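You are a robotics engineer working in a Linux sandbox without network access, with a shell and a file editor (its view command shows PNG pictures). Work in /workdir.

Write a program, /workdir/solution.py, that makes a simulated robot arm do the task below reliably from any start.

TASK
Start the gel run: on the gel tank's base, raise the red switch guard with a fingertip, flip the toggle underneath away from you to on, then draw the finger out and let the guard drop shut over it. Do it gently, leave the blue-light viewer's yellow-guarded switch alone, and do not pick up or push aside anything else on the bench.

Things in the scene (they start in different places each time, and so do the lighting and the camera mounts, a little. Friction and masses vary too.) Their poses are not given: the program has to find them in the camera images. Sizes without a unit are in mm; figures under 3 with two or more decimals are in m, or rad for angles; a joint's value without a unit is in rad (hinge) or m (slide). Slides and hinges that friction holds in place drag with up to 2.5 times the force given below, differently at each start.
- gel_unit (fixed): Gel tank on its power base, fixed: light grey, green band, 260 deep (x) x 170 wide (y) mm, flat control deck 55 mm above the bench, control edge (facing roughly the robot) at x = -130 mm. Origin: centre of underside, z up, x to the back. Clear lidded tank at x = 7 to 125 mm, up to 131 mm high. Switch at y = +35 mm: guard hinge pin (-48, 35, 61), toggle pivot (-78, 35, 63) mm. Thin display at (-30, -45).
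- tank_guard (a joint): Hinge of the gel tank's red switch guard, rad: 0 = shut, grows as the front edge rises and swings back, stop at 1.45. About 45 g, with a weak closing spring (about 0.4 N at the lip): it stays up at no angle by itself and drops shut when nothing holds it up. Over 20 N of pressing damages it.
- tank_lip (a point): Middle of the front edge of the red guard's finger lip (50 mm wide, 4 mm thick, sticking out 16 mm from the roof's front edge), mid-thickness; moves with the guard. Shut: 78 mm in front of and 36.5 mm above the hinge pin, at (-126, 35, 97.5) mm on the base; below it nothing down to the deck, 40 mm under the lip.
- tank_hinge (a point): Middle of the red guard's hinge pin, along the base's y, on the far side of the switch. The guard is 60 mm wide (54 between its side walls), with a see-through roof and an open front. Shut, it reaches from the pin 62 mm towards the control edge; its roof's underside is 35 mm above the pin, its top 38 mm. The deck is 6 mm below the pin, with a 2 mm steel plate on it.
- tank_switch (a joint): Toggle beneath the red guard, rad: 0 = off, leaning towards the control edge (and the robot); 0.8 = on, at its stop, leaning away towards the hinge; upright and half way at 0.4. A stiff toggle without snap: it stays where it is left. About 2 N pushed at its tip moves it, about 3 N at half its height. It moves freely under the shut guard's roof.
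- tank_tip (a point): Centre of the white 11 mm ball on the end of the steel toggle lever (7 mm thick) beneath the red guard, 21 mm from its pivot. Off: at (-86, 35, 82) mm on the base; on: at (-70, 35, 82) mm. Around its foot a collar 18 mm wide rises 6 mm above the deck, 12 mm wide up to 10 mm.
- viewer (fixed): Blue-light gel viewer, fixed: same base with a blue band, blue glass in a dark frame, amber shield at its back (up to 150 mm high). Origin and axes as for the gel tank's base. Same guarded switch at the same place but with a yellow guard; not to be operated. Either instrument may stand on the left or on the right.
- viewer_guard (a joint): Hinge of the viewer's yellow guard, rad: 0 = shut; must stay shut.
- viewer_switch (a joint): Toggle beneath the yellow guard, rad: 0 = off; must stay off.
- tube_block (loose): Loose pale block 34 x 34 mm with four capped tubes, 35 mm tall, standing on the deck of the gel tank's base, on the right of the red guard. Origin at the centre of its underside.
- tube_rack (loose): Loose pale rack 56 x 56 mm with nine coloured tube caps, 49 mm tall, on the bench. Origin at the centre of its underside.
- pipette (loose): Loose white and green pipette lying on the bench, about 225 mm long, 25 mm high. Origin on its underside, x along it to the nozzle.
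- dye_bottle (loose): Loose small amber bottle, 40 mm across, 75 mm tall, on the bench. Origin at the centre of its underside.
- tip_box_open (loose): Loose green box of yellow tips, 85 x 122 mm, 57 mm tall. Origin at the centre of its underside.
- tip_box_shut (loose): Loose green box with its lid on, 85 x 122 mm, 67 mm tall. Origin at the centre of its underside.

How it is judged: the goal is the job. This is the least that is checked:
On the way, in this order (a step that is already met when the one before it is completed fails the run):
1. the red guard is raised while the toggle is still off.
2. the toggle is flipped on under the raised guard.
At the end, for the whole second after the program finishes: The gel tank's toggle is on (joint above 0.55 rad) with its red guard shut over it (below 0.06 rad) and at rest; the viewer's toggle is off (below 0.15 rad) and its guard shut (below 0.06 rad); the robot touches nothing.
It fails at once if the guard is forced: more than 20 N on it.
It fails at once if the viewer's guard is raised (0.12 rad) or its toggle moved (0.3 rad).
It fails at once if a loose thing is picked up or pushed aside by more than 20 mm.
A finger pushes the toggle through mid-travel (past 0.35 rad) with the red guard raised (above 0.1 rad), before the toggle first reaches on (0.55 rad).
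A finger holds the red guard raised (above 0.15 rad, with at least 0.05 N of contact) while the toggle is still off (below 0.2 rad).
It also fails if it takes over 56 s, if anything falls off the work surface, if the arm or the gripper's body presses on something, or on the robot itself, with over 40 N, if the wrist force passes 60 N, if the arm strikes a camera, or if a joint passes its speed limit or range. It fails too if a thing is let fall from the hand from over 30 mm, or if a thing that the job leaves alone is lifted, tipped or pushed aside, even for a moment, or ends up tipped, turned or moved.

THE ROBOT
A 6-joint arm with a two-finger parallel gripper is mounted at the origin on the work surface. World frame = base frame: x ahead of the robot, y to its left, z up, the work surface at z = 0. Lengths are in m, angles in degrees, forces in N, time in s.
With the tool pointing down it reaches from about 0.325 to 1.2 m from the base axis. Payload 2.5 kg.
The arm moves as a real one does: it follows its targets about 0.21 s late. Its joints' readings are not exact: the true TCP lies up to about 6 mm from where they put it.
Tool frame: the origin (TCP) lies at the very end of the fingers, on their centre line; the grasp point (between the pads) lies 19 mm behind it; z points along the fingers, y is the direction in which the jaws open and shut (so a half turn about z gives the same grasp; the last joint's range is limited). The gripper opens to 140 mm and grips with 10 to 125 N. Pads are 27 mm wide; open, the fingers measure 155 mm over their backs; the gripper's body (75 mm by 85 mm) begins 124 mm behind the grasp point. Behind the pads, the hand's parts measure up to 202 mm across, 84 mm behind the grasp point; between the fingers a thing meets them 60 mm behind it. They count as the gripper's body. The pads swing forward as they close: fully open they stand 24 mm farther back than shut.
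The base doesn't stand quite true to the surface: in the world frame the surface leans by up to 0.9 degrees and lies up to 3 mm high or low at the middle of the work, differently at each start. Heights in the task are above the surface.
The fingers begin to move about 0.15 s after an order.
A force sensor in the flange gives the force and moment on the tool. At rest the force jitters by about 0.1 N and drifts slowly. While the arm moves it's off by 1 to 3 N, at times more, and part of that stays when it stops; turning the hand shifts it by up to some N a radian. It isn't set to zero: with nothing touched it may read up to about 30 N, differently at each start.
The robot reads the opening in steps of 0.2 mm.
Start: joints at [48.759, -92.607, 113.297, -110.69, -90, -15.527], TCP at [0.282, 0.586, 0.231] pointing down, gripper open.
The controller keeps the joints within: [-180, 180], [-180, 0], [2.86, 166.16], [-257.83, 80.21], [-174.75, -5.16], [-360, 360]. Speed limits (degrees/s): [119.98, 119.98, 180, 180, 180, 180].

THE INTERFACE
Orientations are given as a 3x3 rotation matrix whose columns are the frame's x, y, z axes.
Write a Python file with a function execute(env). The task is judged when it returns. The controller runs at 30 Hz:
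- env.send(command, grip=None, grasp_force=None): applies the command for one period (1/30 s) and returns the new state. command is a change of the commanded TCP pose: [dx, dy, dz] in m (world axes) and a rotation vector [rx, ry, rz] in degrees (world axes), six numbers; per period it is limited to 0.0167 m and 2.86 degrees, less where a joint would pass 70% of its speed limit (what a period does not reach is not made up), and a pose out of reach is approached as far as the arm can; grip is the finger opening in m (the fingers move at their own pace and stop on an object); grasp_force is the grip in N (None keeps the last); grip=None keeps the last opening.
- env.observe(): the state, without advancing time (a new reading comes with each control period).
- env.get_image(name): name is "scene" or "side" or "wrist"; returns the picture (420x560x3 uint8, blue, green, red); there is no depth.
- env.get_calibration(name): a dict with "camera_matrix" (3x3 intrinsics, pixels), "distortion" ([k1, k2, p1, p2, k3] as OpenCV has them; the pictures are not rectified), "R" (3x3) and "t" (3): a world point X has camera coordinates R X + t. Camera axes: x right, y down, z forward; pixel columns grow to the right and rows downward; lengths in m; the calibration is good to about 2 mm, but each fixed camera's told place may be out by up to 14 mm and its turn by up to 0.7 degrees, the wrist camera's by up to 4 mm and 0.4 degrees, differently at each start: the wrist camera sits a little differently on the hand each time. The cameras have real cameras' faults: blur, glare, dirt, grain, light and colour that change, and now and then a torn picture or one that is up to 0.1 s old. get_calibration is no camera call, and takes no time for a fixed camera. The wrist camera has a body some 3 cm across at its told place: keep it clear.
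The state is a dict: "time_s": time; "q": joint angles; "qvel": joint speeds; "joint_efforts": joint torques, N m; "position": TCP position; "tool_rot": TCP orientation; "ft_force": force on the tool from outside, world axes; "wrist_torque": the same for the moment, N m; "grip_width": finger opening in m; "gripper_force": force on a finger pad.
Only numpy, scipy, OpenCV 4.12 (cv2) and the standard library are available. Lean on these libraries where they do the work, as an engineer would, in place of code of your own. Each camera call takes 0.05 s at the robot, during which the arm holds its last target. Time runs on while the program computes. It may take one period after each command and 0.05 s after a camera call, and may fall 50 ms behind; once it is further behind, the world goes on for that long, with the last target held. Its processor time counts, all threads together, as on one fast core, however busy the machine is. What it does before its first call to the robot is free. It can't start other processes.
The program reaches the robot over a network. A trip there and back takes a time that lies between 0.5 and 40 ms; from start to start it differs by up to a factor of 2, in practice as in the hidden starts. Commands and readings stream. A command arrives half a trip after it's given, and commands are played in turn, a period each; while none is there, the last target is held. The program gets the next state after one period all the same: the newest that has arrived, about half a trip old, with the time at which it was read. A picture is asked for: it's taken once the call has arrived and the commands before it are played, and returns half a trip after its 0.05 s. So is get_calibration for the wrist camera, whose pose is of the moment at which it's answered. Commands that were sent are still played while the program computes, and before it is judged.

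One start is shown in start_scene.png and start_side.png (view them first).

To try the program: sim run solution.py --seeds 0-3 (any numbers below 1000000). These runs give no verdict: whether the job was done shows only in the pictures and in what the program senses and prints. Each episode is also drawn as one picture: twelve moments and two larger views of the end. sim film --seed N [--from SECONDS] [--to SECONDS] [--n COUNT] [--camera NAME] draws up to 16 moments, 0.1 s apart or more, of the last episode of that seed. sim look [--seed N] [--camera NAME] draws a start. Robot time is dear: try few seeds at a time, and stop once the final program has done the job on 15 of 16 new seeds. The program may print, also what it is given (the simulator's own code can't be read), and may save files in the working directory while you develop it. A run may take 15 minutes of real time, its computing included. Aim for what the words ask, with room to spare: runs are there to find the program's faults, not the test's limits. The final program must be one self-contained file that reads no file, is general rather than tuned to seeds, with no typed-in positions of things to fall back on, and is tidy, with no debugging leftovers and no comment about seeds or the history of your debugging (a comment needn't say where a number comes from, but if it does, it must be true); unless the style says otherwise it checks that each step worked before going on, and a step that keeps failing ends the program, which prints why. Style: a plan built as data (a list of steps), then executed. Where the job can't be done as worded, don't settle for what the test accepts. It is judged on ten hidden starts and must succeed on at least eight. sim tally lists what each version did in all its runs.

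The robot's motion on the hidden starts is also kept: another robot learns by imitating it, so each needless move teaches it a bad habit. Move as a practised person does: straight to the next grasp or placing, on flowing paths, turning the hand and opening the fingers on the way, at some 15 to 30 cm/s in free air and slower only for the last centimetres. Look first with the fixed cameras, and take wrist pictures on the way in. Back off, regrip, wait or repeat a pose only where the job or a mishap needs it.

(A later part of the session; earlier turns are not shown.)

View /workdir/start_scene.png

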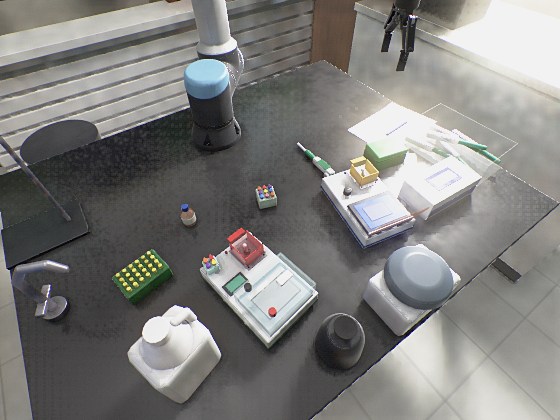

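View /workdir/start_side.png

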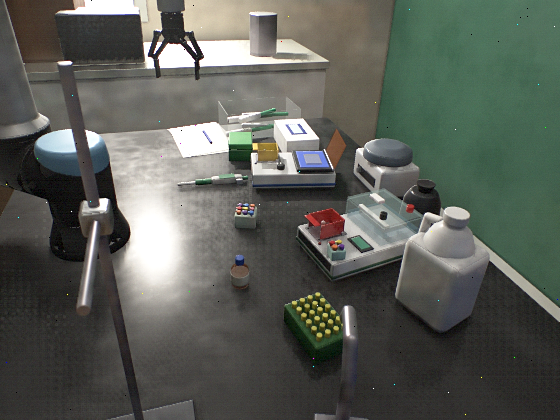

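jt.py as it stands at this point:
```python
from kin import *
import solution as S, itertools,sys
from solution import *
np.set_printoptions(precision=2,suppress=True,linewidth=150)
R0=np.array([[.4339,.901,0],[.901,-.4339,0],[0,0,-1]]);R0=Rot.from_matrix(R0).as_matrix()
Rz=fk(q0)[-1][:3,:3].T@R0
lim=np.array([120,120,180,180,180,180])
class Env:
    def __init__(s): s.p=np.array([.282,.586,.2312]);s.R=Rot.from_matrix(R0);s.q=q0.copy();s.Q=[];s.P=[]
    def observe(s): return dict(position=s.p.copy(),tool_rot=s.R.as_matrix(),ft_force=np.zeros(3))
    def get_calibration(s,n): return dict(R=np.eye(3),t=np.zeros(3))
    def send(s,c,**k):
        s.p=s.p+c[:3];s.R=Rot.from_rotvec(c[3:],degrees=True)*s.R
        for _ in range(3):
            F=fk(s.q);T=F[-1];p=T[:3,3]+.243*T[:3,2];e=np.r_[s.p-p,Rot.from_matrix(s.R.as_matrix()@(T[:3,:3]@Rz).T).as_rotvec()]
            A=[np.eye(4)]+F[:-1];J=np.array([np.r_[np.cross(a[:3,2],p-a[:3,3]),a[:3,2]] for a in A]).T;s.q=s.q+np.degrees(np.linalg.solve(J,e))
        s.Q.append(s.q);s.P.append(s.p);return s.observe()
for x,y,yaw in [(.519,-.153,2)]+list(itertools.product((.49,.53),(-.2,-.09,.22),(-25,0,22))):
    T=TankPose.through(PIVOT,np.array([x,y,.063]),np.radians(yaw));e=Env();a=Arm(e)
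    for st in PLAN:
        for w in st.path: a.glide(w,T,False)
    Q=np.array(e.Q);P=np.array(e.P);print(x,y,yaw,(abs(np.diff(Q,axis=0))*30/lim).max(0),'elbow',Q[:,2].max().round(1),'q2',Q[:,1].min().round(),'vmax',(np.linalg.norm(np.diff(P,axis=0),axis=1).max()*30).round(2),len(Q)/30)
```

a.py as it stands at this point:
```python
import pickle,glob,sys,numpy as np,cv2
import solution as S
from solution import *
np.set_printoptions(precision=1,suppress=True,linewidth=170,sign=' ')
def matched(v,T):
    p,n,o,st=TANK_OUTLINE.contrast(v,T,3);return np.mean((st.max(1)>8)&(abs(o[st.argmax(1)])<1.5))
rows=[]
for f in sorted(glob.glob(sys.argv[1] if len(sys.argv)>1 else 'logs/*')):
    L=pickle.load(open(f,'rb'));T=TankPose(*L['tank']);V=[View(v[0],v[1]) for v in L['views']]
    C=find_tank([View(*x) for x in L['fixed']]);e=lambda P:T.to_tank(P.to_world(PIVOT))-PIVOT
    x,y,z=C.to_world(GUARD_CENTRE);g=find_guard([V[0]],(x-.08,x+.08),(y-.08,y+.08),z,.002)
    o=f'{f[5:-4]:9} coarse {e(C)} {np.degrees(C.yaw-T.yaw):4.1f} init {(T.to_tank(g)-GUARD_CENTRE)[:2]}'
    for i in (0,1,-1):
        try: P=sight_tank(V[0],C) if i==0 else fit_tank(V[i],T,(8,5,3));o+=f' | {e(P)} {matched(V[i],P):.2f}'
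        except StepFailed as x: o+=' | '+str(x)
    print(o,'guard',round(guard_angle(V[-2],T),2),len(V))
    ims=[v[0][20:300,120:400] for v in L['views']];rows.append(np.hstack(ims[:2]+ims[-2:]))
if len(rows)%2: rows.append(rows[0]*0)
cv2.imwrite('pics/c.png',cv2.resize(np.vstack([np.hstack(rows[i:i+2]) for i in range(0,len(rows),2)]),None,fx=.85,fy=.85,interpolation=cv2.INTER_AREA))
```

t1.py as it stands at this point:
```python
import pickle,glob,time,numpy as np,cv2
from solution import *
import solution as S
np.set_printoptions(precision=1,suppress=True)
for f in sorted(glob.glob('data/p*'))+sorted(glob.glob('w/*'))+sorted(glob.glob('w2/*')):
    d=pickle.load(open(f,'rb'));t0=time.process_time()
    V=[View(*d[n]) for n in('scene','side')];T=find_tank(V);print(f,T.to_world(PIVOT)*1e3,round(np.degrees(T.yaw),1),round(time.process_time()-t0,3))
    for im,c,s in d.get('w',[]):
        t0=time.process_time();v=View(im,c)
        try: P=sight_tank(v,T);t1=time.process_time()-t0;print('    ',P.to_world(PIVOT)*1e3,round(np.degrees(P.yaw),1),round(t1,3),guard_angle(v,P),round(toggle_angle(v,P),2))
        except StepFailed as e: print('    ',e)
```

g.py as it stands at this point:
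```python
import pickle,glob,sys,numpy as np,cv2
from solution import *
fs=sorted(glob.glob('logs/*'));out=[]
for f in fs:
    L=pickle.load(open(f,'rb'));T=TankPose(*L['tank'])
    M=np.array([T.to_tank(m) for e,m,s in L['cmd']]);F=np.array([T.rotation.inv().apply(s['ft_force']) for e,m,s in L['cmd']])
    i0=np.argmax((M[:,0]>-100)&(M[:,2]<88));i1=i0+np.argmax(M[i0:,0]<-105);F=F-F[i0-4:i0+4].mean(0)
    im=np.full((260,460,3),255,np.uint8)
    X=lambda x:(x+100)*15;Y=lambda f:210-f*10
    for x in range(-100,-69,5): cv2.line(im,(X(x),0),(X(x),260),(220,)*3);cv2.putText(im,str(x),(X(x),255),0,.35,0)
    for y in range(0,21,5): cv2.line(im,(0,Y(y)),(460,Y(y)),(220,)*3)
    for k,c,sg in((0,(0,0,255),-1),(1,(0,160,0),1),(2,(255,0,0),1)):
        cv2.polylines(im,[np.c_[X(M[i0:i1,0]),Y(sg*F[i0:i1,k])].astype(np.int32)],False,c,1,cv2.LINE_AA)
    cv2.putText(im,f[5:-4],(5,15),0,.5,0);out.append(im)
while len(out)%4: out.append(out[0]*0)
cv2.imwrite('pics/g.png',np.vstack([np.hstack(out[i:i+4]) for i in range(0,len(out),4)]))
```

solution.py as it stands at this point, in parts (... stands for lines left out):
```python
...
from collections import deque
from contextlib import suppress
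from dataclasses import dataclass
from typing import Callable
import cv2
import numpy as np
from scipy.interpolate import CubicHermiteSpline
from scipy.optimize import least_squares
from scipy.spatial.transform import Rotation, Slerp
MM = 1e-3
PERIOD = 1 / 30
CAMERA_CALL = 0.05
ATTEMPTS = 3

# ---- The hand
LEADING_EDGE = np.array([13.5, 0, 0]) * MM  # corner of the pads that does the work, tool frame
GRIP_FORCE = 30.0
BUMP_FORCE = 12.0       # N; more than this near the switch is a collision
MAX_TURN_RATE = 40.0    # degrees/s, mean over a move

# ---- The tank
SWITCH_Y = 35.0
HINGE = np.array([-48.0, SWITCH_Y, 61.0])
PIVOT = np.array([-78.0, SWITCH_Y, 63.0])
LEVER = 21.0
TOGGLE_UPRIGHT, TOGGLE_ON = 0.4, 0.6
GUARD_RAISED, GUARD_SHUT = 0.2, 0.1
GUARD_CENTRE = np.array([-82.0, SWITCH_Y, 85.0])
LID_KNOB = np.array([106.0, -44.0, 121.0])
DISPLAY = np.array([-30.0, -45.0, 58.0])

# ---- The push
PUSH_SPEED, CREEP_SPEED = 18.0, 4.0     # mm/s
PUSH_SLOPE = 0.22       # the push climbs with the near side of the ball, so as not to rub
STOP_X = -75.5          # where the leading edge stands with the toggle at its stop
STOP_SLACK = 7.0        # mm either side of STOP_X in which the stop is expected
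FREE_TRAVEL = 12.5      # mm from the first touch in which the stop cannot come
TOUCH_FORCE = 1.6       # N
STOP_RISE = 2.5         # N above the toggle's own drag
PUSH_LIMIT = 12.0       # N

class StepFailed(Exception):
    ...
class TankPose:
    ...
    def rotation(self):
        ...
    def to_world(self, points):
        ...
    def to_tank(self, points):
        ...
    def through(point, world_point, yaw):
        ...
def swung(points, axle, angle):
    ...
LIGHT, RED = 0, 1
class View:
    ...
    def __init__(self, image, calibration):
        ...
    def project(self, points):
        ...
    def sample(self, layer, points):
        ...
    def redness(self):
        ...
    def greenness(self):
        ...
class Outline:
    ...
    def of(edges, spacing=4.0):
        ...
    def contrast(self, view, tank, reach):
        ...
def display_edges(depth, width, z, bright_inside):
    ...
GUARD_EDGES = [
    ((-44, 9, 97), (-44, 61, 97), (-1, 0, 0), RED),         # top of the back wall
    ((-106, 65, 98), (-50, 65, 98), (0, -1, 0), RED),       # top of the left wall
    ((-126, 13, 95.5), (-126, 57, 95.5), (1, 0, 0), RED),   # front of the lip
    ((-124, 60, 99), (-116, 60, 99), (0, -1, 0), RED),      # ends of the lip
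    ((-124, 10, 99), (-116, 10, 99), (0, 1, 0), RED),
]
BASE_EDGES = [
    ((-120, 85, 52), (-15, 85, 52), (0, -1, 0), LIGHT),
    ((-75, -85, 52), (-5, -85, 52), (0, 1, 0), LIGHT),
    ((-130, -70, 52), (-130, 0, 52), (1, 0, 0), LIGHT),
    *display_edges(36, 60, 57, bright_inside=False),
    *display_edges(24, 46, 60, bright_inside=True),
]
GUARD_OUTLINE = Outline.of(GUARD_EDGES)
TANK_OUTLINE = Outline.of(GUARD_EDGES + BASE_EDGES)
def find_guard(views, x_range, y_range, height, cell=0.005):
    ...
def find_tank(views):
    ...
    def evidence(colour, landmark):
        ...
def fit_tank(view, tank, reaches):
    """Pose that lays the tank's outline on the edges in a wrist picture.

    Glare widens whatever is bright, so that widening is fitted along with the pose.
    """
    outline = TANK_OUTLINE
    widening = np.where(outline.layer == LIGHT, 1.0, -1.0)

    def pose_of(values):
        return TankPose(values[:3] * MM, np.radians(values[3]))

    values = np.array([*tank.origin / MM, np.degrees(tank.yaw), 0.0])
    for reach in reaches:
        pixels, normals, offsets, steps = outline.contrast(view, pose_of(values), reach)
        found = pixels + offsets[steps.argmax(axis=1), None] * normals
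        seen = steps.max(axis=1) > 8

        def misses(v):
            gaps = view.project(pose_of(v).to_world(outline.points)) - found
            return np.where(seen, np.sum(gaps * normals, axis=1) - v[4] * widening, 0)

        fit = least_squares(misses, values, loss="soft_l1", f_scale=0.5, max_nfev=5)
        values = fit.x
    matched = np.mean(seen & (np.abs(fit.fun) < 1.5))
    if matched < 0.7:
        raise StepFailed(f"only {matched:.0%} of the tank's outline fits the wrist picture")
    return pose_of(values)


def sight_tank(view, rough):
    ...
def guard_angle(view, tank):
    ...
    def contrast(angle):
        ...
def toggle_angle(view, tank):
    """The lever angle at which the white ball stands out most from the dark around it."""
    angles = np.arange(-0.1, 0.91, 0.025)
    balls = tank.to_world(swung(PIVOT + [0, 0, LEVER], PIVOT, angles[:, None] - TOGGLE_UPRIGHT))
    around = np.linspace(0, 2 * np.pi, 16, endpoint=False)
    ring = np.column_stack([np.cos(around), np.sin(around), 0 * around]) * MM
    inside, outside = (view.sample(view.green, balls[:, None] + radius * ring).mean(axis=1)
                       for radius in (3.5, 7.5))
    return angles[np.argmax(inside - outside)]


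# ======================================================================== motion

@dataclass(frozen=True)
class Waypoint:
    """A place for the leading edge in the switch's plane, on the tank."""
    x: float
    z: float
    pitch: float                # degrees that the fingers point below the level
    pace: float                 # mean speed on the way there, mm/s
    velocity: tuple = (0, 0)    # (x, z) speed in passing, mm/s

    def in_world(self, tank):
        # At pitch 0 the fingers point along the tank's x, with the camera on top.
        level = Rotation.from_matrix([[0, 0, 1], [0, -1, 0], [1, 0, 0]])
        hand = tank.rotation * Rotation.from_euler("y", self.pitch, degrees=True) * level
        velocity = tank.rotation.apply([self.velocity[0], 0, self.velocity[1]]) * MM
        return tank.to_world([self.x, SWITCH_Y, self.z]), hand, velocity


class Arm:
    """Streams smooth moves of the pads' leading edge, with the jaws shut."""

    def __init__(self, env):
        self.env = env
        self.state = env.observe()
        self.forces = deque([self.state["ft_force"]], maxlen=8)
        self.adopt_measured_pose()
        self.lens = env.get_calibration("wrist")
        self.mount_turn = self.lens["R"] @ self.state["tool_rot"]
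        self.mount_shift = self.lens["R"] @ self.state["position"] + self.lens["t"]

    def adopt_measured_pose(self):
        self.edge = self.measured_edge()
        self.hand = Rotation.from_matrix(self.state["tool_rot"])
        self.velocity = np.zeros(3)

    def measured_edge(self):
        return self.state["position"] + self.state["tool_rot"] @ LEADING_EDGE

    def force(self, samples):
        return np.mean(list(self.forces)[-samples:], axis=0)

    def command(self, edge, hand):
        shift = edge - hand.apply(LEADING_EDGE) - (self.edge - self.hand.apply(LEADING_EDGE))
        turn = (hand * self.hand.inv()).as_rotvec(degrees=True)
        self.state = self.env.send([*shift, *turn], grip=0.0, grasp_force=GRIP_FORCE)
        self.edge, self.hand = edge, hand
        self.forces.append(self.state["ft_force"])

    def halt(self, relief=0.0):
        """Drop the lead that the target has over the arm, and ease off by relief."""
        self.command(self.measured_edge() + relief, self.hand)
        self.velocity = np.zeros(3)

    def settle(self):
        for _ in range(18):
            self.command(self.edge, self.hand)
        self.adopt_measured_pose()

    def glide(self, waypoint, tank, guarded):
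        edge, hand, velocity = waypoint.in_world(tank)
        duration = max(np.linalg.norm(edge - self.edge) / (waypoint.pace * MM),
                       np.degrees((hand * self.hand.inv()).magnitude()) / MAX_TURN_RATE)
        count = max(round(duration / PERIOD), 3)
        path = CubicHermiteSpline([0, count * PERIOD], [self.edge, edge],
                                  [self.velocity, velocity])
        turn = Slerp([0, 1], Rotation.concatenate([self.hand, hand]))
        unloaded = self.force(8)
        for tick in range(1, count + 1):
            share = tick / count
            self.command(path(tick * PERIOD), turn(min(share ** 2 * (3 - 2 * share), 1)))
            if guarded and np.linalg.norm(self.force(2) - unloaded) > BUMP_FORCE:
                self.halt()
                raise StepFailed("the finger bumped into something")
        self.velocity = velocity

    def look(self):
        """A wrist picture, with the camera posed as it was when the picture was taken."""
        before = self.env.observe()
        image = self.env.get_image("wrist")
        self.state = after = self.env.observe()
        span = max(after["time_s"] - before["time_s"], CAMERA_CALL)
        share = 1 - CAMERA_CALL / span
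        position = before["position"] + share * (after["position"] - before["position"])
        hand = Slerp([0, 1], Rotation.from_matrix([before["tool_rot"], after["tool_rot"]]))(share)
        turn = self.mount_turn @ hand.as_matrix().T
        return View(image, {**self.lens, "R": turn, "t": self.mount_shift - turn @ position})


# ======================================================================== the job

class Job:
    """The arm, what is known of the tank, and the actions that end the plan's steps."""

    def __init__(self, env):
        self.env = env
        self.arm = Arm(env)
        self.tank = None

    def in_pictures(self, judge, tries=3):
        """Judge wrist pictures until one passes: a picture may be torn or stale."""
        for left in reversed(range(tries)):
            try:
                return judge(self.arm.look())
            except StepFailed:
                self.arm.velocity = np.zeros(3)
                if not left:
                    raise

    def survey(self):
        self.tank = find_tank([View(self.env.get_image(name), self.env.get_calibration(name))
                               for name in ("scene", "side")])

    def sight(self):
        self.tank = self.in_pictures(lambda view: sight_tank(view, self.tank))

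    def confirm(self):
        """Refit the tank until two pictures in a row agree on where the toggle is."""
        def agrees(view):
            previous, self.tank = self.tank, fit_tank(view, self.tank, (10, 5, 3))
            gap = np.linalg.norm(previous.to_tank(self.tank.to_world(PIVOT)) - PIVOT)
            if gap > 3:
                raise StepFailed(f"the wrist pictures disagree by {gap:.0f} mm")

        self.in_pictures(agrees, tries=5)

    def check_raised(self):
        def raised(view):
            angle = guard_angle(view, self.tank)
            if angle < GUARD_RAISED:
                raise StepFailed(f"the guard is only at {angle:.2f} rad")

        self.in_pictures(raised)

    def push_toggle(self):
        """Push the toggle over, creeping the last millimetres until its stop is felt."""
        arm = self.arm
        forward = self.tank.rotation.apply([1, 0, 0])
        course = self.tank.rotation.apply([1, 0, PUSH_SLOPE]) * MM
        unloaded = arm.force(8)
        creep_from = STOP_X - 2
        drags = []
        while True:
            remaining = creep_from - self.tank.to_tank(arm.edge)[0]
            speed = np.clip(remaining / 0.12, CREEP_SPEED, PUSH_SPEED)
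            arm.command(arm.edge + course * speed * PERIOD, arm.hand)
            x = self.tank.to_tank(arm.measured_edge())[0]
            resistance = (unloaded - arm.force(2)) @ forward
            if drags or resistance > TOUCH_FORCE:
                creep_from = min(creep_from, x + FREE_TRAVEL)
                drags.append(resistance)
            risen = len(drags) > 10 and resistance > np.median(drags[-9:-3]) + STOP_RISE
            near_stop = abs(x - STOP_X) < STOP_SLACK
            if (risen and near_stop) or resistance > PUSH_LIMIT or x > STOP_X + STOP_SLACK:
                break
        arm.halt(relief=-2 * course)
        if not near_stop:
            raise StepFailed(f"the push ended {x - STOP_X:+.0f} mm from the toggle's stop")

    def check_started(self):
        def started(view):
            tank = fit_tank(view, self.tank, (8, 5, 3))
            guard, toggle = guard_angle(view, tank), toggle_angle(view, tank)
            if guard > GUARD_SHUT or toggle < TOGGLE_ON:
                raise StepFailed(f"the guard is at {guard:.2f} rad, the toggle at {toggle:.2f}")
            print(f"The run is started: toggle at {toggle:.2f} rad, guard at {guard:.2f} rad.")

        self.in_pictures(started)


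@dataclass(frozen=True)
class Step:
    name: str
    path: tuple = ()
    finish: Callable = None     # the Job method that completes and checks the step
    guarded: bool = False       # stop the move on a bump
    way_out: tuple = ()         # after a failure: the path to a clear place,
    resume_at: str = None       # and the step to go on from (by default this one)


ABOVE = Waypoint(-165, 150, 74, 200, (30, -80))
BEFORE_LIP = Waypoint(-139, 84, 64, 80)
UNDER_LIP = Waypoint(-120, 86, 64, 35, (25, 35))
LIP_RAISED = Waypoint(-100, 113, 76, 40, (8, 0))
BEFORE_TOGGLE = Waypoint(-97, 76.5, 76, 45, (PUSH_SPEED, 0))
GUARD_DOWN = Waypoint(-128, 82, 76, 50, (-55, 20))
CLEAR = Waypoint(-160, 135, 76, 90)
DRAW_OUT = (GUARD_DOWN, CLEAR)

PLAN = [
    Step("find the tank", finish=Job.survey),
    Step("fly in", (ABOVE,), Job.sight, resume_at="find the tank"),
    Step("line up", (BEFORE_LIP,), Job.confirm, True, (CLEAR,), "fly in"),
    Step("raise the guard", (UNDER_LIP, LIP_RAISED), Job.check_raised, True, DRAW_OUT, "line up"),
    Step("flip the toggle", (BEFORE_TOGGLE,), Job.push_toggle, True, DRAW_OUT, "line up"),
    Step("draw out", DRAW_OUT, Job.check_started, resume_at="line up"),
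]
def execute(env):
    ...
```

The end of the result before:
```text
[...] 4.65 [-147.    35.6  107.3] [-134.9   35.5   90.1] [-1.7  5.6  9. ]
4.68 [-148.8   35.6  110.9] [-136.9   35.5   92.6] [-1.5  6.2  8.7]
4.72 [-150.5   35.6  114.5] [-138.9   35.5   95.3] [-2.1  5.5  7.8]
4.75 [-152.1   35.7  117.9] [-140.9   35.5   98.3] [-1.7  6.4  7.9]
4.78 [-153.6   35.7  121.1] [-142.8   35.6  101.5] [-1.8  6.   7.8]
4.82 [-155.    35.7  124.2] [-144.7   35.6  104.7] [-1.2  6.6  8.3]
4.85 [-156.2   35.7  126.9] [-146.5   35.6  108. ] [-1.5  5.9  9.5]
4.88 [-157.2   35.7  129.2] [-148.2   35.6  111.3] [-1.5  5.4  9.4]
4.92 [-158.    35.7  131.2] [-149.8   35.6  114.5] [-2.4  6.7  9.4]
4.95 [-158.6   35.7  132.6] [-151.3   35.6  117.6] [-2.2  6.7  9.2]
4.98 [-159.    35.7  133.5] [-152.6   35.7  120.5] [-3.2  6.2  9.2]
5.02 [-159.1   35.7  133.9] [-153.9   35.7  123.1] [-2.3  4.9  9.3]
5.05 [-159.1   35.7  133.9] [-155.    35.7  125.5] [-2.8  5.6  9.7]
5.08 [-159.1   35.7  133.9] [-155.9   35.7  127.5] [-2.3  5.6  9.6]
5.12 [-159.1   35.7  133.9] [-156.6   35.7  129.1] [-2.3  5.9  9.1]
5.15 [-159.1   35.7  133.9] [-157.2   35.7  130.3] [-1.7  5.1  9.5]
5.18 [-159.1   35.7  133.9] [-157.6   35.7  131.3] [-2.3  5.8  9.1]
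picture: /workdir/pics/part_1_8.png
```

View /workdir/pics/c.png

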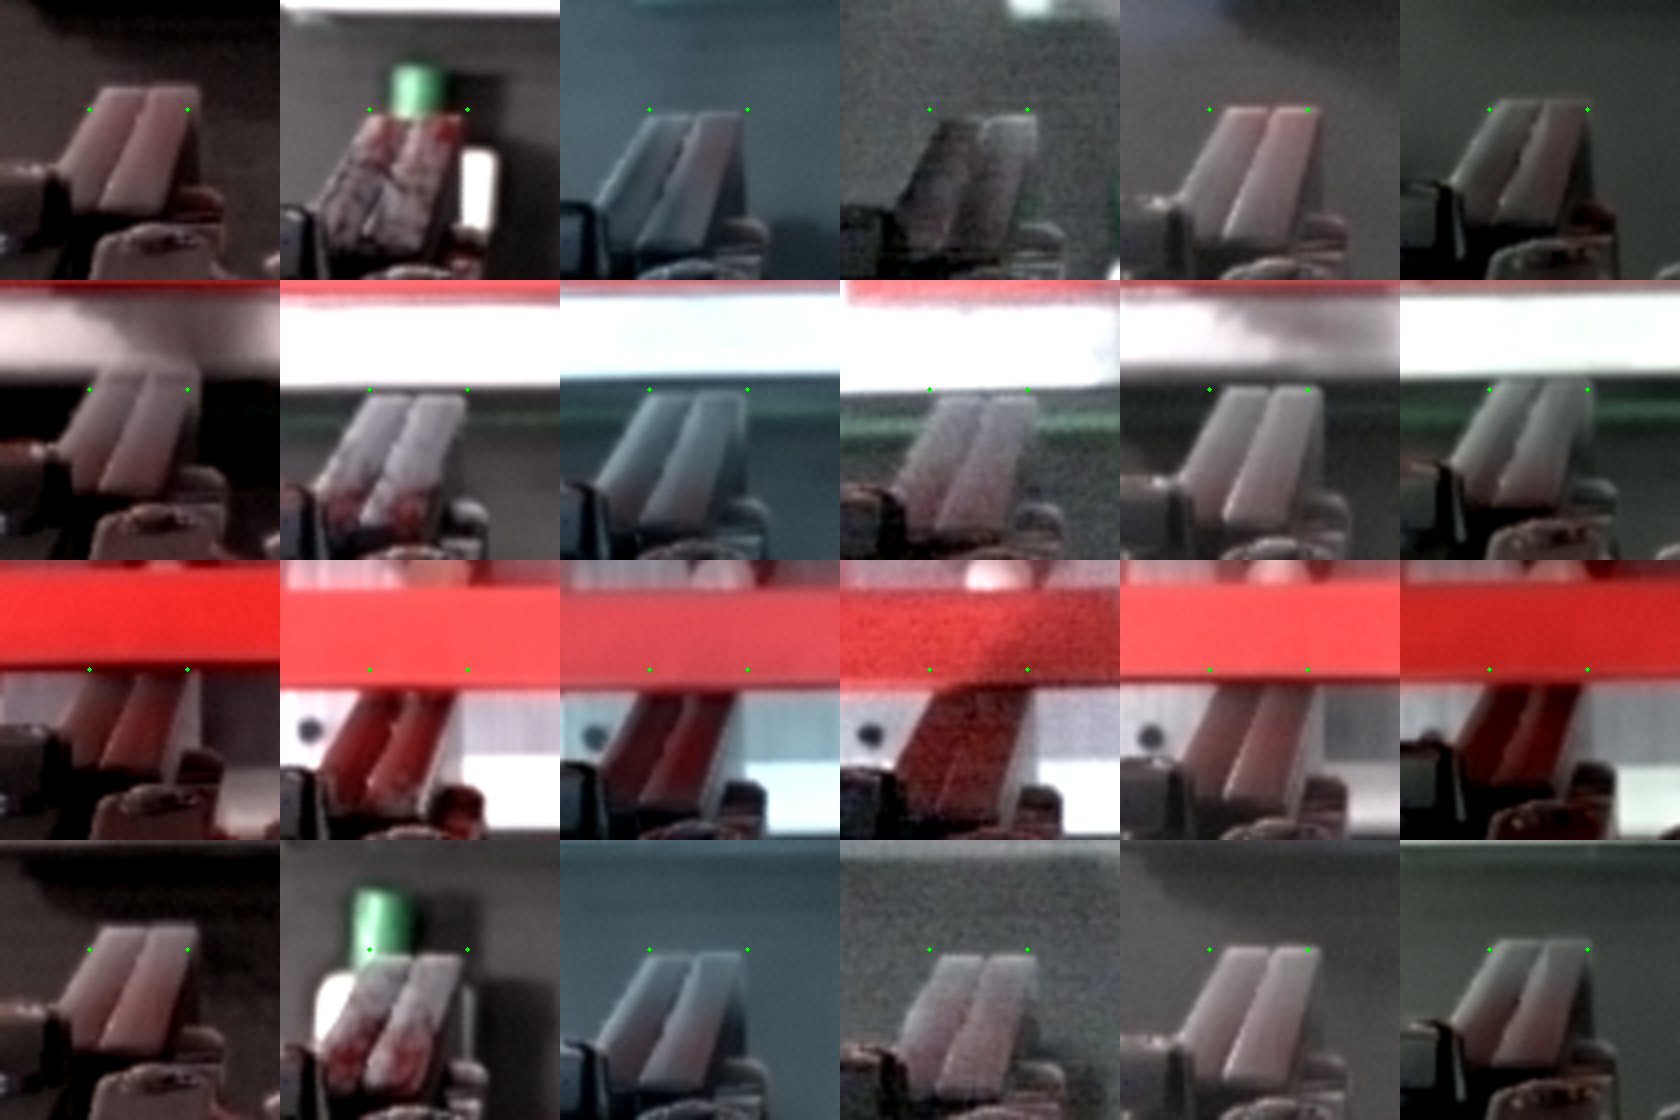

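```bash
cd /workdir; python3 - <<'E'
s=open('solution.py').read()
a=s.index("ABOVE = ");b=s.index("DRAW_OUT =")
s=s[:a]+'''# The pads grip the lip. They meet it well tilted and rising along its arc, because a
# steeper finger or a flatter push would wedge it against the hinge.
ABOVE = Waypoint(-172, 155, 72, 200, (25, -80))
BEFORE_LIP = Waypoint(-140, 96, 56, 75, (25, -35))
UNDER_LIP = Waypoint(-122, 74, 56, 45)
LIP_CAUGHT = Waypoint(-115, 92, 56, 28, (20, 38))
LIP_RAISED = Waypoint(-99, 112, 76, 40)
BEFORE_TOGGLE = Waypoint(-99.5, 76, 76, 45, (PUSH_SPEED, 0))
GUARD_DOWN = Waypoint(-129, 81, 76, 50, (-55, 20))
CLEAR = Waypoint(-165, 135, 76, 90)
'''+s[b:]
s=s.replace("(UNDER_LIP, LIP_RAISED), Job.check_raised, True, DRAW_OUT,","(UNDER_LIP, LIP_CAUGHT, LIP_RAISED), Job.check_raised, True,\n         DRAW_OUT,")
s=s.replace("BUMP_FORCE = 12.0 ","BUMP_FORCE = 9.0  ")
open('solution.py','w').write(s)
E
cat > pl.py <<'E'
import numpy as np,itertools,cv2
from solution import *
import solution as S
np.set_printoptions(precision=2,suppress=True,linewidth=150)
T=TankPose(np.zeros(3),0.)
class Env:
    def __init__(s):
        e,h,v=ABOVE.in_world(T);s.p=e-h.apply(LEADING_EDGE);s.R=h
    def observe(s): return dict(position=s.p.copy(),tool_rot=s.R.as_matrix(),ft_force=np.zeros(3))
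    def get_calibration(s,n): return dict(R=np.eye(3),t=np.zeros(3))
    def send(s,c,**k):
        s.p=s.p+c[:3];s.R=Rotation.from_rotvec(c[3:],degrees=True)*s.R;z=s.R.as_matrix()[:,2];E=(s.p+s.R.apply(LEADING_EDGE))*1e3;C.append([E[0],E[2],np.arctan2(-z[2],z[0])]);return s.observe()
C=[];a=Arm(Env());a.velocity=ABOVE.in_world(T)[2];marks=[]
for st in PLAN[2:5]:
    for w in st.path: a.glide(w,T,False)
    marks.append(len(C))
    if st.finish!=Job.push_toggle: C+=[C[-1]]*2
while C[-1][0]<-72: C.append([C[-1][0]+.5,C[-1][1]+.05,C[-1][2]])
C=np.array(C);A=C.copy()
for i in range(1,len(C)): A[i]=A[i-1]+.26*(C[max(i-3,0)]-A[i-1])
H=np.array([-48,61]);r=np.hypot(78,34.5);a0=np.arctan2(34.5,78)
for ex,ez in [(0,0)]+list(itertools.product((-6,6),(-5,5))):
    ph=A[:,2];ax=np.c_[np.cos(ph),-np.sin(ph)];n=np.c_[np.sin(ph),np.cos(ph)]
    off=ex*np.array([np.sin(1.05),np.cos(1.05)])+ez*np.array([np.cos(1.05),-np.sin(1.05)])
    E=A[:,:2]+off;d=E-H;b=(d*ax).sum(1);s=b+np.sqrt(np.maximum(b*b-(d*d).sum(1)+r*r,0));Lp=d-s[:,None]*ax;th=np.arctan2(Lp[:,1],-Lp[:,0])-a0
    k=np.argmax((th>0)&(s>0)&(E[:,1]<100));on=np.arange(k,len(A));v=np.gradient(E,axis=0)*30
    mu=np.tan(np.minimum(np.pi/2-ph+th+a0,1.5));rub=(np.gradient(s)>0.02)&(np.gradient(th)>0)
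    low=E-27*n;ball=np.array([-86.2,82.3]);dn=((ball-E)*n).sum(1)-5.5;kk=np.argmax((dn<0)&(E[:,1]<90))
    print(ex,ez,'contact s',s[k].round(1),'dir',np.degrees(np.arctan2(v[k,1],v[k,0])).round(),'v',np.hypot(*v[k]).round(),'smin',s[on].min().round(1),'smax',s[on].max().round(),'lock mu while rubbing',mu[on][rub[on]].min().round(2),'th pic',th[marks[1]].round(2),'th max pre',th[k:kk].max().round(2),'th touch',th[kk].round(2),'E touch',E[kk],'low',low[:,1].min().round(1))
print(marks,len(C),A[marks[0]],A[marks[1]])
E
python3 pl.py; python3 jt.py
```

```text
0 0 contact s 13.5 dir 67.0 v 37.0 smin 13.3 smax 59.0 lock mu while rubbing 1.53 th pic 0.41 th max pre 0.45 th touch 0.46 E touch [-90.42  76.91] low 59.8
-6 -5 contact s 4.7 dir 61.0 v 44.0 smin 4.7 smax 54.0 lock mu while rubbing 1.23 th pic 0.32 th max pre 0.45 th touch 0.46 E touch [-90.62  79.01] low 61.1
-6 5 contact s 14.2 dir 61.0 v 44.0 smin 14.2 smax 64.0 lock mu while rubbing 1.34 th pic 0.34 th max pre 0.45 th touch 0.46 E touch [-88.64  70.04] low 52.5
6 -5 contact s 13.4 dir 70.0 v 22.0 smin 10.6 smax 54.0 lock mu while rubbing 1.75 th pic 0.47 th max pre 0.51 th touch 0.46 E touch [-92.19  83.85] low 67.1
6 5 contact s 22.9 dir 70.0 v 25.0 smin 21.3 smax 64.0 lock mu while rubbing 1.91 th pic 0.5 th max pre 0.54 th touch 0.46 E touch [-93.45  89.91] low 58.4
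[27, 88, 114] 169 [-145.05  103.38    1.01] [-101.4   109.37    1.26]
0.519 -0.153 2 [0.53 0.24 0.19 0.17 0.27 0.21] elbow 160.2 q2 -140.0 vmax 0.29 8.866666666666667
0.49 -0.2 -25 [0.49 0.23 0.22 0.32 0.17 0.14] elbow 164.5 q2 -142.0 vmax 0.29 8.866666666666667
0.49 -0.2 0 [0.6  0.26 0.18 0.14 0.28 0.26] elbow 159.7 q2 -145.0 vmax 0.29 9.033333333333333
0.49 -0.2 22 [0.6  0.25 0.12 0.12 0.27 0.32] elbow 150.9 q2 -142.0 vmax 0.3 9.233333333333333
0.49 -0.09 -25 [0.42 0.23 0.21 0.37 0.07 0.08] elbow 166.1 q2 -139.0 vmax 0.29 8.3
0.49 -0.09 0 [0.55 0.35 0.2  0.2  0.28 0.25] elbow 164.5 q2 -147.0 vmax 0.29 8.5
0.49 -0.09 22 [0.58 0.26 0.14 0.14 0.28 0.32] elbow 157.6 q2 -141.0 vmax 0.3 8.666666666666666
0.49 0.22 -25 [0.25 0.17 0.12 0.35 0.23 0.23] elbow 150.7 q2 -113.0 vmax 0.22 7.266666666666667
0.49 0.22 0 [0.27 0.21 0.19 0.47 0.05 0.12] elbow 160.3 q2 -123.0 vmax 0.29 7.0
0.49 0.22 22 [0.37 0.24 0.22 0.34 0.17 0.1 ] elbow 163.9 q2 -130.0 vmax 0.29 7.166666666666667
0.53 -0.2 -25 [0.44 0.21 0.22 0.4  0.13 0.1 ] elbow 161.3 q2 -136.0 vmax 0.29 8.9
0.53 -0.2 0 [0.52 0.23 0.19 0.19 0.27 0.21] elbow 157.7 q2 -139.0 vmax 0.29 9.066666666666666
0.53 -0.2 22 [0.54 0.23 0.13 0.11 0.27 0.27] elbow 149.0 q2 -137.0 vmax 0.3 9.266666666666667
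0.53 -0.09 -25 [0.37 0.2  0.21 0.44 0.04 0.07] elbow 162.5 q2 -132.0 vmax 0.28 8.366666666666667
0.53 -0.09 0 [0.48 0.23 0.21 0.23 0.25 0.17] elbow 162.6 q2 -137.0 vmax 0.29 8.533333333333333
0.53 -0.09 22 [0.51 0.23 0.16 0.13 0.28 0.25] elbow 155.8 q2 -136.0 vmax 0.3 8.733333333333333
0.53 0.22 -25 [0.22 0.15 0.13 0.36 0.22 0.22] elbow 148.2 q2 -109.0 vmax 0.23 7.266666666666667
0.53 0.22 0 [0.26 0.19 0.2  0.48 0.05 0.11] elbow 157.5 q2 -118.0 vmax 0.28 7.066666666666666
0.53 0.22 22 [0.35 0.2  0.22 0.38 0.16 0.08] elbow 160.7 q2 -123.0 vmax 0.29 7.233333333333333
```

```bash
cd /workdir; sed -i 's/^BEFORE_LIP = .*/BEFORE_LIP = Waypoint(-140, 96, 57, 80, (27, -35))/; s/^UNDER_LIP = .*/UNDER_LIP = Waypoint(-120.5, 74, 57, 50)/; s/^LIP_CAUGHT = .*/LIP_CAUGHT = Waypoint(-112.5, 96, 57, 32, (24, 40))/; s/^LIP_RAISED = .*/LIP_RAISED = Waypoint(-99, 112, 76, 35)/' solution.py; sed -i 's/(-6,6),(-5,5)/(-4.5,4.5),(-4.5,4.5)/' pl.py; python3 pl.py; python3 jt.py | sed -n '1p;5,7p'
```

```text
0 0 contact s 14.5 dir 71.0 v 39.0 smin 13.6 smax 59.0 lock mu while rubbing 1.53 th pic 0.41 th max pre 0.45 th touch 0.46 E touch [-90.42  76.91] low 60.3
-4.5 -4.5 contact s 6.7 dir 66.0 v 44.0 smin 6.7 smax 54.0 lock mu while rubbing 1.29 th pic 0.34 th max pre 0.45 th touch 0.46 E touch [-91.07  79.12] low 62.0
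-4.5 4.5 contact s 15.4 dir 66.0 v 44.0 smin 15.4 smax 64.0 lock mu while rubbing 1.39 th pic 0.37 th max pre 0.46 th touch 0.46 E touch [-88.59  71.12] low 54.2
4.5 -4.5 contact s 14.2 dir 73.0 v 26.0 smin 10.9 smax 54.0 lock mu while rubbing 1.68 th pic 0.46 th max pre 0.49 th touch 0.46 E touch [-91.75  82.78] low 66.4
4.5 4.5 contact s 22.7 dir 73.0 v 29.0 smin 20.0 smax 63.0 lock mu while rubbing 1.82 th pic 0.48 th max pre 0.52 th touch 0.46 E touch [-89.76  74.83] low 58.6
[25, 85, 111] 166 [-145.56  104.02    1.03] [-101.03  109.92    1.26]
0.519 -0.153 2 [0.53 0.24 0.19 0.17 0.27 0.21] elbow 159.5 q2 -140.0 vmax 0.29 8.766666666666667
0.49 -0.09 -25 [0.42 0.23 0.21 0.36 0.07 0.08] elbow 165.3 q2 -139.0 vmax 0.29 8.2
0.49 -0.09 0 [0.55 0.34 0.2  0.21 0.27 0.23] elbow 163.9 q2 -145.0 vmax 0.29 8.4
0.49 -0.09 22 [0.58 0.26 0.14 0.14 0.28 0.3 ] elbow 157.2 q2 -141.0 vmax 0.3 8.566666666666666
```

```bash
cd /workdir; sed -i 's/^LIP_CAUGHT = .*/LIP_CAUGHT = Waypoint(-112.5, 95, 57, 32, (26, 42))/; s/^LIP_RAISED = .*/LIP_RAISED = Waypoint(-96.5, 114, 57, 40)/; s/^BEFORE_TOGGLE = .*/BEFORE_TOGGLE = Waypoint(-99, 76.5, 76, 42, (PUSH_SPEED, 0))/' solution.py; sed -i "s/'th touch'/'th min',th[marks[1]:kk].min().round(2),'th touch'/" pl.py; python3 pl.py; python3 jt.py | sed -n '1p;5,7p'
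```

```text
0 0 contact s 14.8 dir 70.0 v 38.0 smin 13.7 smax 59.0 lock mu while rubbing 1.59 th pic 0.4 th max pre 0.45 th min 0.31 th touch 0.46 E touch [-90.42  77.36] low 60.3
-4.5 -4.5 contact s 7.1 dir 65.0 v 45.0 smin 7.1 smax 54.0 lock mu while rubbing 1.34 th pic 0.35 th max pre 0.45 th min 0.24 th touch 0.46 E touch [-91.07  79.57] low 62.0
-4.5 4.5 contact s 15.8 dir 64.0 v 46.0 smin 15.8 smax 63.0 lock mu while rubbing 1.44 th pic 0.35 th max pre 0.45 th min 0.27 th touch 0.46 E touch [-89.09  71.52] low 54.2
4.5 -4.5 contact s 14.2 dir 73.0 v 26.0 smin 10.0 smax 54.0 lock mu while rubbing 1.75 th pic 0.46 th max pre 0.49 th min 0.36 th touch 0.46 E touch [-91.75  83.24] low 66.4
4.5 4.5 contact s 22.9 dir 73.0 v 26.0 smin 19.0 smax 63.0 lock mu while rubbing 1.89 th pic 0.45 th max pre 0.48 th min 0.39 th touch 0.39 E touch [-94.16  88.19] low 58.6
[25, 85, 114] 168 [-145.56  104.02    1.03] [-98.73 111.67   0.99]
0.519 -0.153 2 [0.53 0.24 0.11 0.15 0.17 0.21] elbow 159.5 q2 -140.0 vmax 0.29 8.866666666666667
0.49 -0.09 -25 [0.42 0.23 0.13 0.27 0.05 0.08] elbow 165.3 q2 -139.0 vmax 0.29 8.3
0.49 -0.09 0 [0.55 0.26 0.11 0.21 0.17 0.21] elbow 163.9 q2 -145.0 vmax 0.29 8.5
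0.49 -0.09 22 [0.58 0.26 0.1  0.14 0.19 0.29] elbow 157.2 q2 -141.0 vmax 0.3 8.666666666666666
```

```bash
cd /workdir; python3 - <<'E'
s=open('solution.py').read()
s=s.replace("Waypoint(-99, 76.5, 76, 42,","Waypoint(-97.5, 76, 70, 45,").replace("(-129, 81, 76,","(-128, 80, 70,").replace("(-165, 135, 76,","(-165, 135, 70,").replace("Waypoint(-96.5, 114, 57, 40)","Waypoint(-97, 113, 57, 40)")
s=s.replace('''PUSH_SLOPE = 0.22       # the push climbs with the near side of the ball, so as not to rub
''','''PUSH_SLOPE = 0.27       # the push climbs with the near side of the ball, so as to rub less,
CREST_X = -83.0         # until the lever is upright
''')
s=s.replace('''        course = self.tank.rotation.apply([1, 0, PUSH_SLOPE]) * MM
''','')
s=s.replace('''            remaining = creep_from - self.tank.to_tank(arm.edge)[0]
            speed = np.clip(remaining / 0.12, CREEP_SPEED, PUSH_SPEED)
            arm.command(arm.edge + course * speed * PERIOD, arm.hand)
''','''            target_x = self.tank.to_tank(arm.edge)[0]
            speed = np.clip((creep_from - target_x) / BRAKING_TIME, CREEP_SPEED, PUSH_SPEED)
            course = forward + [0, 0, PUSH_SLOPE if target_x < CREST_X else 0]
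            arm.command(arm.edge + course * speed * MM * PERIOD, arm.hand)
''').replace("relief=-2 * course","relief=-2 * MM * forward").replace("PUSH_SLOPE = ","BRAKING_TIME = 0.12     # s\nPUSH_SLOPE = ")
# where the red parts' centre appears
s=s.replace("GUARD_CENTRE = np.array([-82.0, SWITCH_Y, 85.0])","GUARD_CENTRE = np.array([-74.0, SWITCH_Y, 83.0])   # of its red parts")
open('solution.py','w').write(s)
E
python3 pl.py; python3 a.py 'old/*'; python3 a.py; python3 t1.py | grep -v '^data'
```

```text
0 0 contact s 14.8 dir 70.0 v 38.0 smin 14.1 smax 58.0 lock mu while rubbing 1.83 th pic 0.39 th max pre 0.42 th min 0.29 th touch 0.4 E touch [-89.92  76.77] low 60.3
-4.5 -4.5 contact s 7.1 dir 65.0 v 45.0 smin 7.1 smax 53.0 lock mu while rubbing 1.56 th pic 0.34 th max pre 0.39 th min 0.22 th touch 0.4 E touch [-90.57  78.97] low 62.0
-4.5 4.5 contact s 15.8 dir 64.0 v 46.0 smin 15.8 smax 62.0 lock mu while rubbing 1.59 th pic 0.33 th max pre 0.39 th min 0.23 th touch 0.4 E touch [-87.59  71.02] low 54.2
4.5 -4.5 contact s 14.2 dir 73.0 v 26.0 smin 10.5 smax 53.0 lock mu while rubbing 2.06 th pic 0.44 th max pre 0.48 th min 0.34 th touch 0.4 E touch [-91.74  82.65] low 66.4
4.5 4.5 contact s 22.9 dir 73.0 v 26.0 smin 19.4 smax 62.0 lock mu while rubbing 2.17 th pic 0.44 th max pre 0.47 th min 0.38 th touch 0.37 E touch [-93.13  89.12] low 58.6
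[25, 84, 111] 162 [-145.56  104.02    1.03] [-99.38 110.58   0.99]
98_-185   coarse [ 7.  -7.7  3. ] -0.3 init [ 3.2 -1.5] | [ 0.3  0.4  0.4] 0.90 | [ 0. -0. -0.] 0.89 | [-0.5  0.1 -0.1] 0.90 guard 0.4 4
04_172    coarse [ 8.5  9.9  4.5] -0.6 init [-1.  -2.5] | [-0.2 -0.4 -0.2] 0.94 | [ 0.  0.  0.] 0.86 | [-1.2  0.2  1.3] 0.85 guard 0.36 4
13_-183   coarse [  4.5 -12.    4.2]  0.7 init [ 5.1  0.2] | [ 0.5 -0.  -0.1] 0.97 | [-0. -0. -0.] 0.90 | [-1.1  0.3 -0.1] 0.93 guard 0.36 4
27_172    coarse [-3.6 20.8  0.1] -2.9 init [ 3.7 -0.3] | [-0.6  0.5  0.4] 0.77 | [ 0.  0. -0.] 0.70 | [ 0.3  0.6 -0.4] 0.61 guard 0.36 4
601_-191  coarse [-0.9 -8.7  7.6]  1.2 init [-3.7 -2.9] | [-0.3  0.2 -0.2] 0.93 | [ 0.  -0.  -0.1] 0.74 | [-1.1 -0.3 -0.5] 0.88 guard 0.44 4
609_210   coarse [ 8.4 -5.4  4.1] -1.0 init [ 0.7 -2.4] | [ 1.   0.2 -1.1] 0.92 | [ 0.9  0.3 -1.1] 0.97 | [ 1.1  0.1 -0.9] 0.94 guard 0.4 5
610_-163  coarse [-3.1  7.1  3.5] -1.8 init [ 8.2 -1.5] | [-0.3 -0.1 -0.3] 0.90 | [-0.  0.  0.] 0.84 | [-0.4 -0.2  0. ] 0.84 guard 0.4 4
622_176   coarse [  7.2  24.9   0.1] -3.0 init [ 7.  -1.4] | [ 0.1  0.2  0.4] 0.97 | [ 0. -0.  0.] 0.97 | [ 0.3  0.4  0.1] 0.99 guard 0.4 4
638_-162  coarse [-4.7  3.1  2.3]  0.3 init [-1.3 -1.4] | [ 0.3  0.1  0.5] 0.99 | [ 0.  0. -0.] 0.94 | [-0.4 -0.1 -0.1] 0.97 guard 0.4 4
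650_184   coarse [-5.6 -0.6  5.2]  0.3 init [-1.7  0.3] | [-1.   0.5  0.1] 0.93 | [-0. -0.  0.] 0.95 | [-1.3  0.4  0.4] 0.95 guard 0.4 4
w/0.5256_-0.1577.pkl [ 526.  -160.1   63. ] 2.0 0.018
     [ 519.1 -153.    60.2] 2.3 0.019 0.0 0.02
     [ 518.7 -152.7   59.8] 2.4 0.017 0.0 -0.0
w/0.5347_0.2355.pkl [546.1 230.9  63. ] -13.0 0.023
     [535.9 223.1  57.9] -12.4 0.018 0.0 -0.0
     [535.8 223.2  58.2] -12.3 0.018 0.0 0.02
w/0.5408_-0.1743.pkl [ 536.1 -175.9   63. ] 13.0 0.018
     [ 528.5 -165.    59.6] 12.2 0.014 0.04 0.05
     [ 529.6 -164.7   57.8] 12.2 0.016 0.04 0.02
w/0.5498_0.2451.pkl [561.2 246.2  63. ] -17.0 0.019
     [559.1 225.7  62.6] -13.9 0.019 0.0 0.02
     [559.8 225.3  62.2] -13.9 0.018 0.0 0.02
w2/0.5256_-0.1577.pkl [ 526.  -160.1   63. ] 2.0 0.02
     [ 518.5 -152.8   60.4] 2.4 0.016 0.0 0.02
     [ 517.7 -152.1   59.4] 2.5 0.017 0.0 0.02
     [ 518.1 -152.9   61.7] 2.6 0.025 0.0 0.02
     the tank's outline does not fit the wrist picture
     [ 518.4 -151.8   59.2] 2.3 0.016 0.04 0.02
     [ 518.1 -152.7   60. ] 2.5 0.018 0.0 0.02
w2/0.5347_0.2355.pkl [546.1 230.9  63. ] -13.0 0.018
     [534.9 223.3  59.1] -12.1 0.019 0.0 0.02
     [535.7 224.3  62.1] -13.2 0.014 0.0 -0.03
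     [535.5 224.2  60. ] -12.2 0.017 0.0 -0.0
     the tank's outline does not fit the wrist picture
     [535.2 223.7  59. ] -12.3 0.024 0.04 -0.03
     [534.9 223.2  59.1] -12.1 0.017 0.0 0.02
```

```bash
cd /workdir; sed -i 's/    matched = np.mean(seen & (np.abs(fit.fun) < 1.5))/&/' solution.py
cat > mk.sh <<'E'
cat solution.py devtail.py | sed 's/^    if matched < /    print("fit",round(matched,2),round(values[4],1),end="; ")\n&/' > dev.py
E
cat >> g.py <<'E'
for f in fs:
    L=pickle.load(open(f,'rb'));T=TankPose(*L['tank'])
    M=np.array([T.to_tank(m) for e,m,s in L['cmd']]);F=np.array([s['ft_force'] for e,m,s in L['cmd']])
    i0=np.argmax((M[:,0]>-128)&(M[:,2]<90)&(abs(M[:,1]-35)<5));i1=i0+np.argmax(M[i0:,2]>108);i2=i1+np.argmax(M[i1:,2]<84)
    print(f,'lift peak',np.linalg.norm(F[i0:i2]-np.median(F[i0:i2],0),axis=1).max().round(1))
E
sh mk.sh; mv logs/* old/; sim run dev.py --seeds 0,5,8,10,11 2>&1 | grep -v drawn; python3 g.py; python3 a.py
```

View /workdir/pics/g.png

```text
seed 0: ran (12.08 s)
  peaks (forces smoothed over 0.04 s; joint_speed as a share of its limit): {'wrist_N': 11.23, 'joint_speed': 0.27}
  printed:
    fit 0.9 0.8; fit 0.88 0.9; fit 0.89 1.0; The run is started: toggle at 0.85 rad, guard at 0.00 rad.
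    627_172 yaw -14 views 4
seed 5: ran (12.58 s)
  peaks (forces smoothed over 0.04 s; joint_speed as a share of its limit): {'wrist_N': 10.58, 'joint_speed': 0.49}
  printed:
    fit 0.94 0.2; fit 0.82 0.2; fit 0.85 0.2; The run is started: toggle at 0.85 rad, guard at 0.00 rad.
    602_-191 yaw -7 views 4
seed 8: ran (11.62 s)
  peaks (forces smoothed over 0.04 s; joint_speed as a share of its limit): {'wrist_N': 10.09, 'joint_speed': 0.32}
  printed:
    fit 0.95 0.4; fit 0.96 0.4; fit 0.98 0.3; The run is started: toggle at 0.85 rad, guard at 0.00 rad.
    610_210 yaw 8 views 4
seed 10: ran (10.97 s)
  peaks (forces smoothed over 0.04 s; joint_speed as a share of its limit): {'wrist_N': 10.72, 'joint_speed': 0.28}
  printed:
    fit 0.95 0.1; fit 0.97 0.1; fit 0.98 0.1; The run is started: toggle at 0.85 rad, guard at 0.00 rad.
    649_172 yaw -11 views 4
seed 11: ran (11.58 s)
  peaks (forces smoothed over 0.04 s; joint_speed as a share of its limit): {'wrist_N': 8.26, 'joint_speed': 0.28}
  printed:
    fit 0.96 0.1; fit 0.98 0.1; fit 1.0 0.1; The run is started: toggle at 0.80 rad, guard at 0.00 rad.
    596_182 yaw -14 views 4
5 run
logs/596_182.pkl lift peak 2.1
logs/602_-191.pkl lift peak 1.7
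logs/610_210.pkl lift peak 2.3
logs/627_172.pkl lift peak 1.6
logs/649_172.pkl lift peak 1.7
596_182   coarse [ 4.7 -7.7 10.1] -1.1 init [-1.6  1. ] | [-1.1  0.1  0.9] 0.96 | [-0. -0.  0.] 0.98 | [-1.3  0.2  1.1] 1.00 guard 0.36 4
602_-191  coarse [-1.7 -8.8  7.3]  1.3 init [-4.5 -3. ] | [-0.7 -0.1 -0.8] 0.92 | [ 0. -0. -0.] 0.76 | [-1.1 -0.3 -0.5] 0.81 guard 0.44 4
610_210   coarse [ 7.2 -5.7  5.5] -0.6 init [-0.5 -2.7] | [-0.2 -0.   0.3] 0.94 | [ 0. -0. -0.] 0.95 | [-0.7 -0.3  0.9] 0.98 guard 0.36 4
627_172   coarse [-3.5 20.8  0.6] -2.9 init [ 3.8 -0.2] | [-0.7  0.9  1.5] 0.76 | [ 0.  0. -0.] 0.72 | [-0.4  0.6  0.5] 0.69 guard 0.36 4
649_172   coarse [  2.1  26.1   5.9] -1.3 init [ 1.  -0.7] | [-1.   0.5  0.4] 0.94 | [-0.  0.  0.] 0.94 | [-1.8  0.4  0.7] 0.98 guard 0.36 4
```

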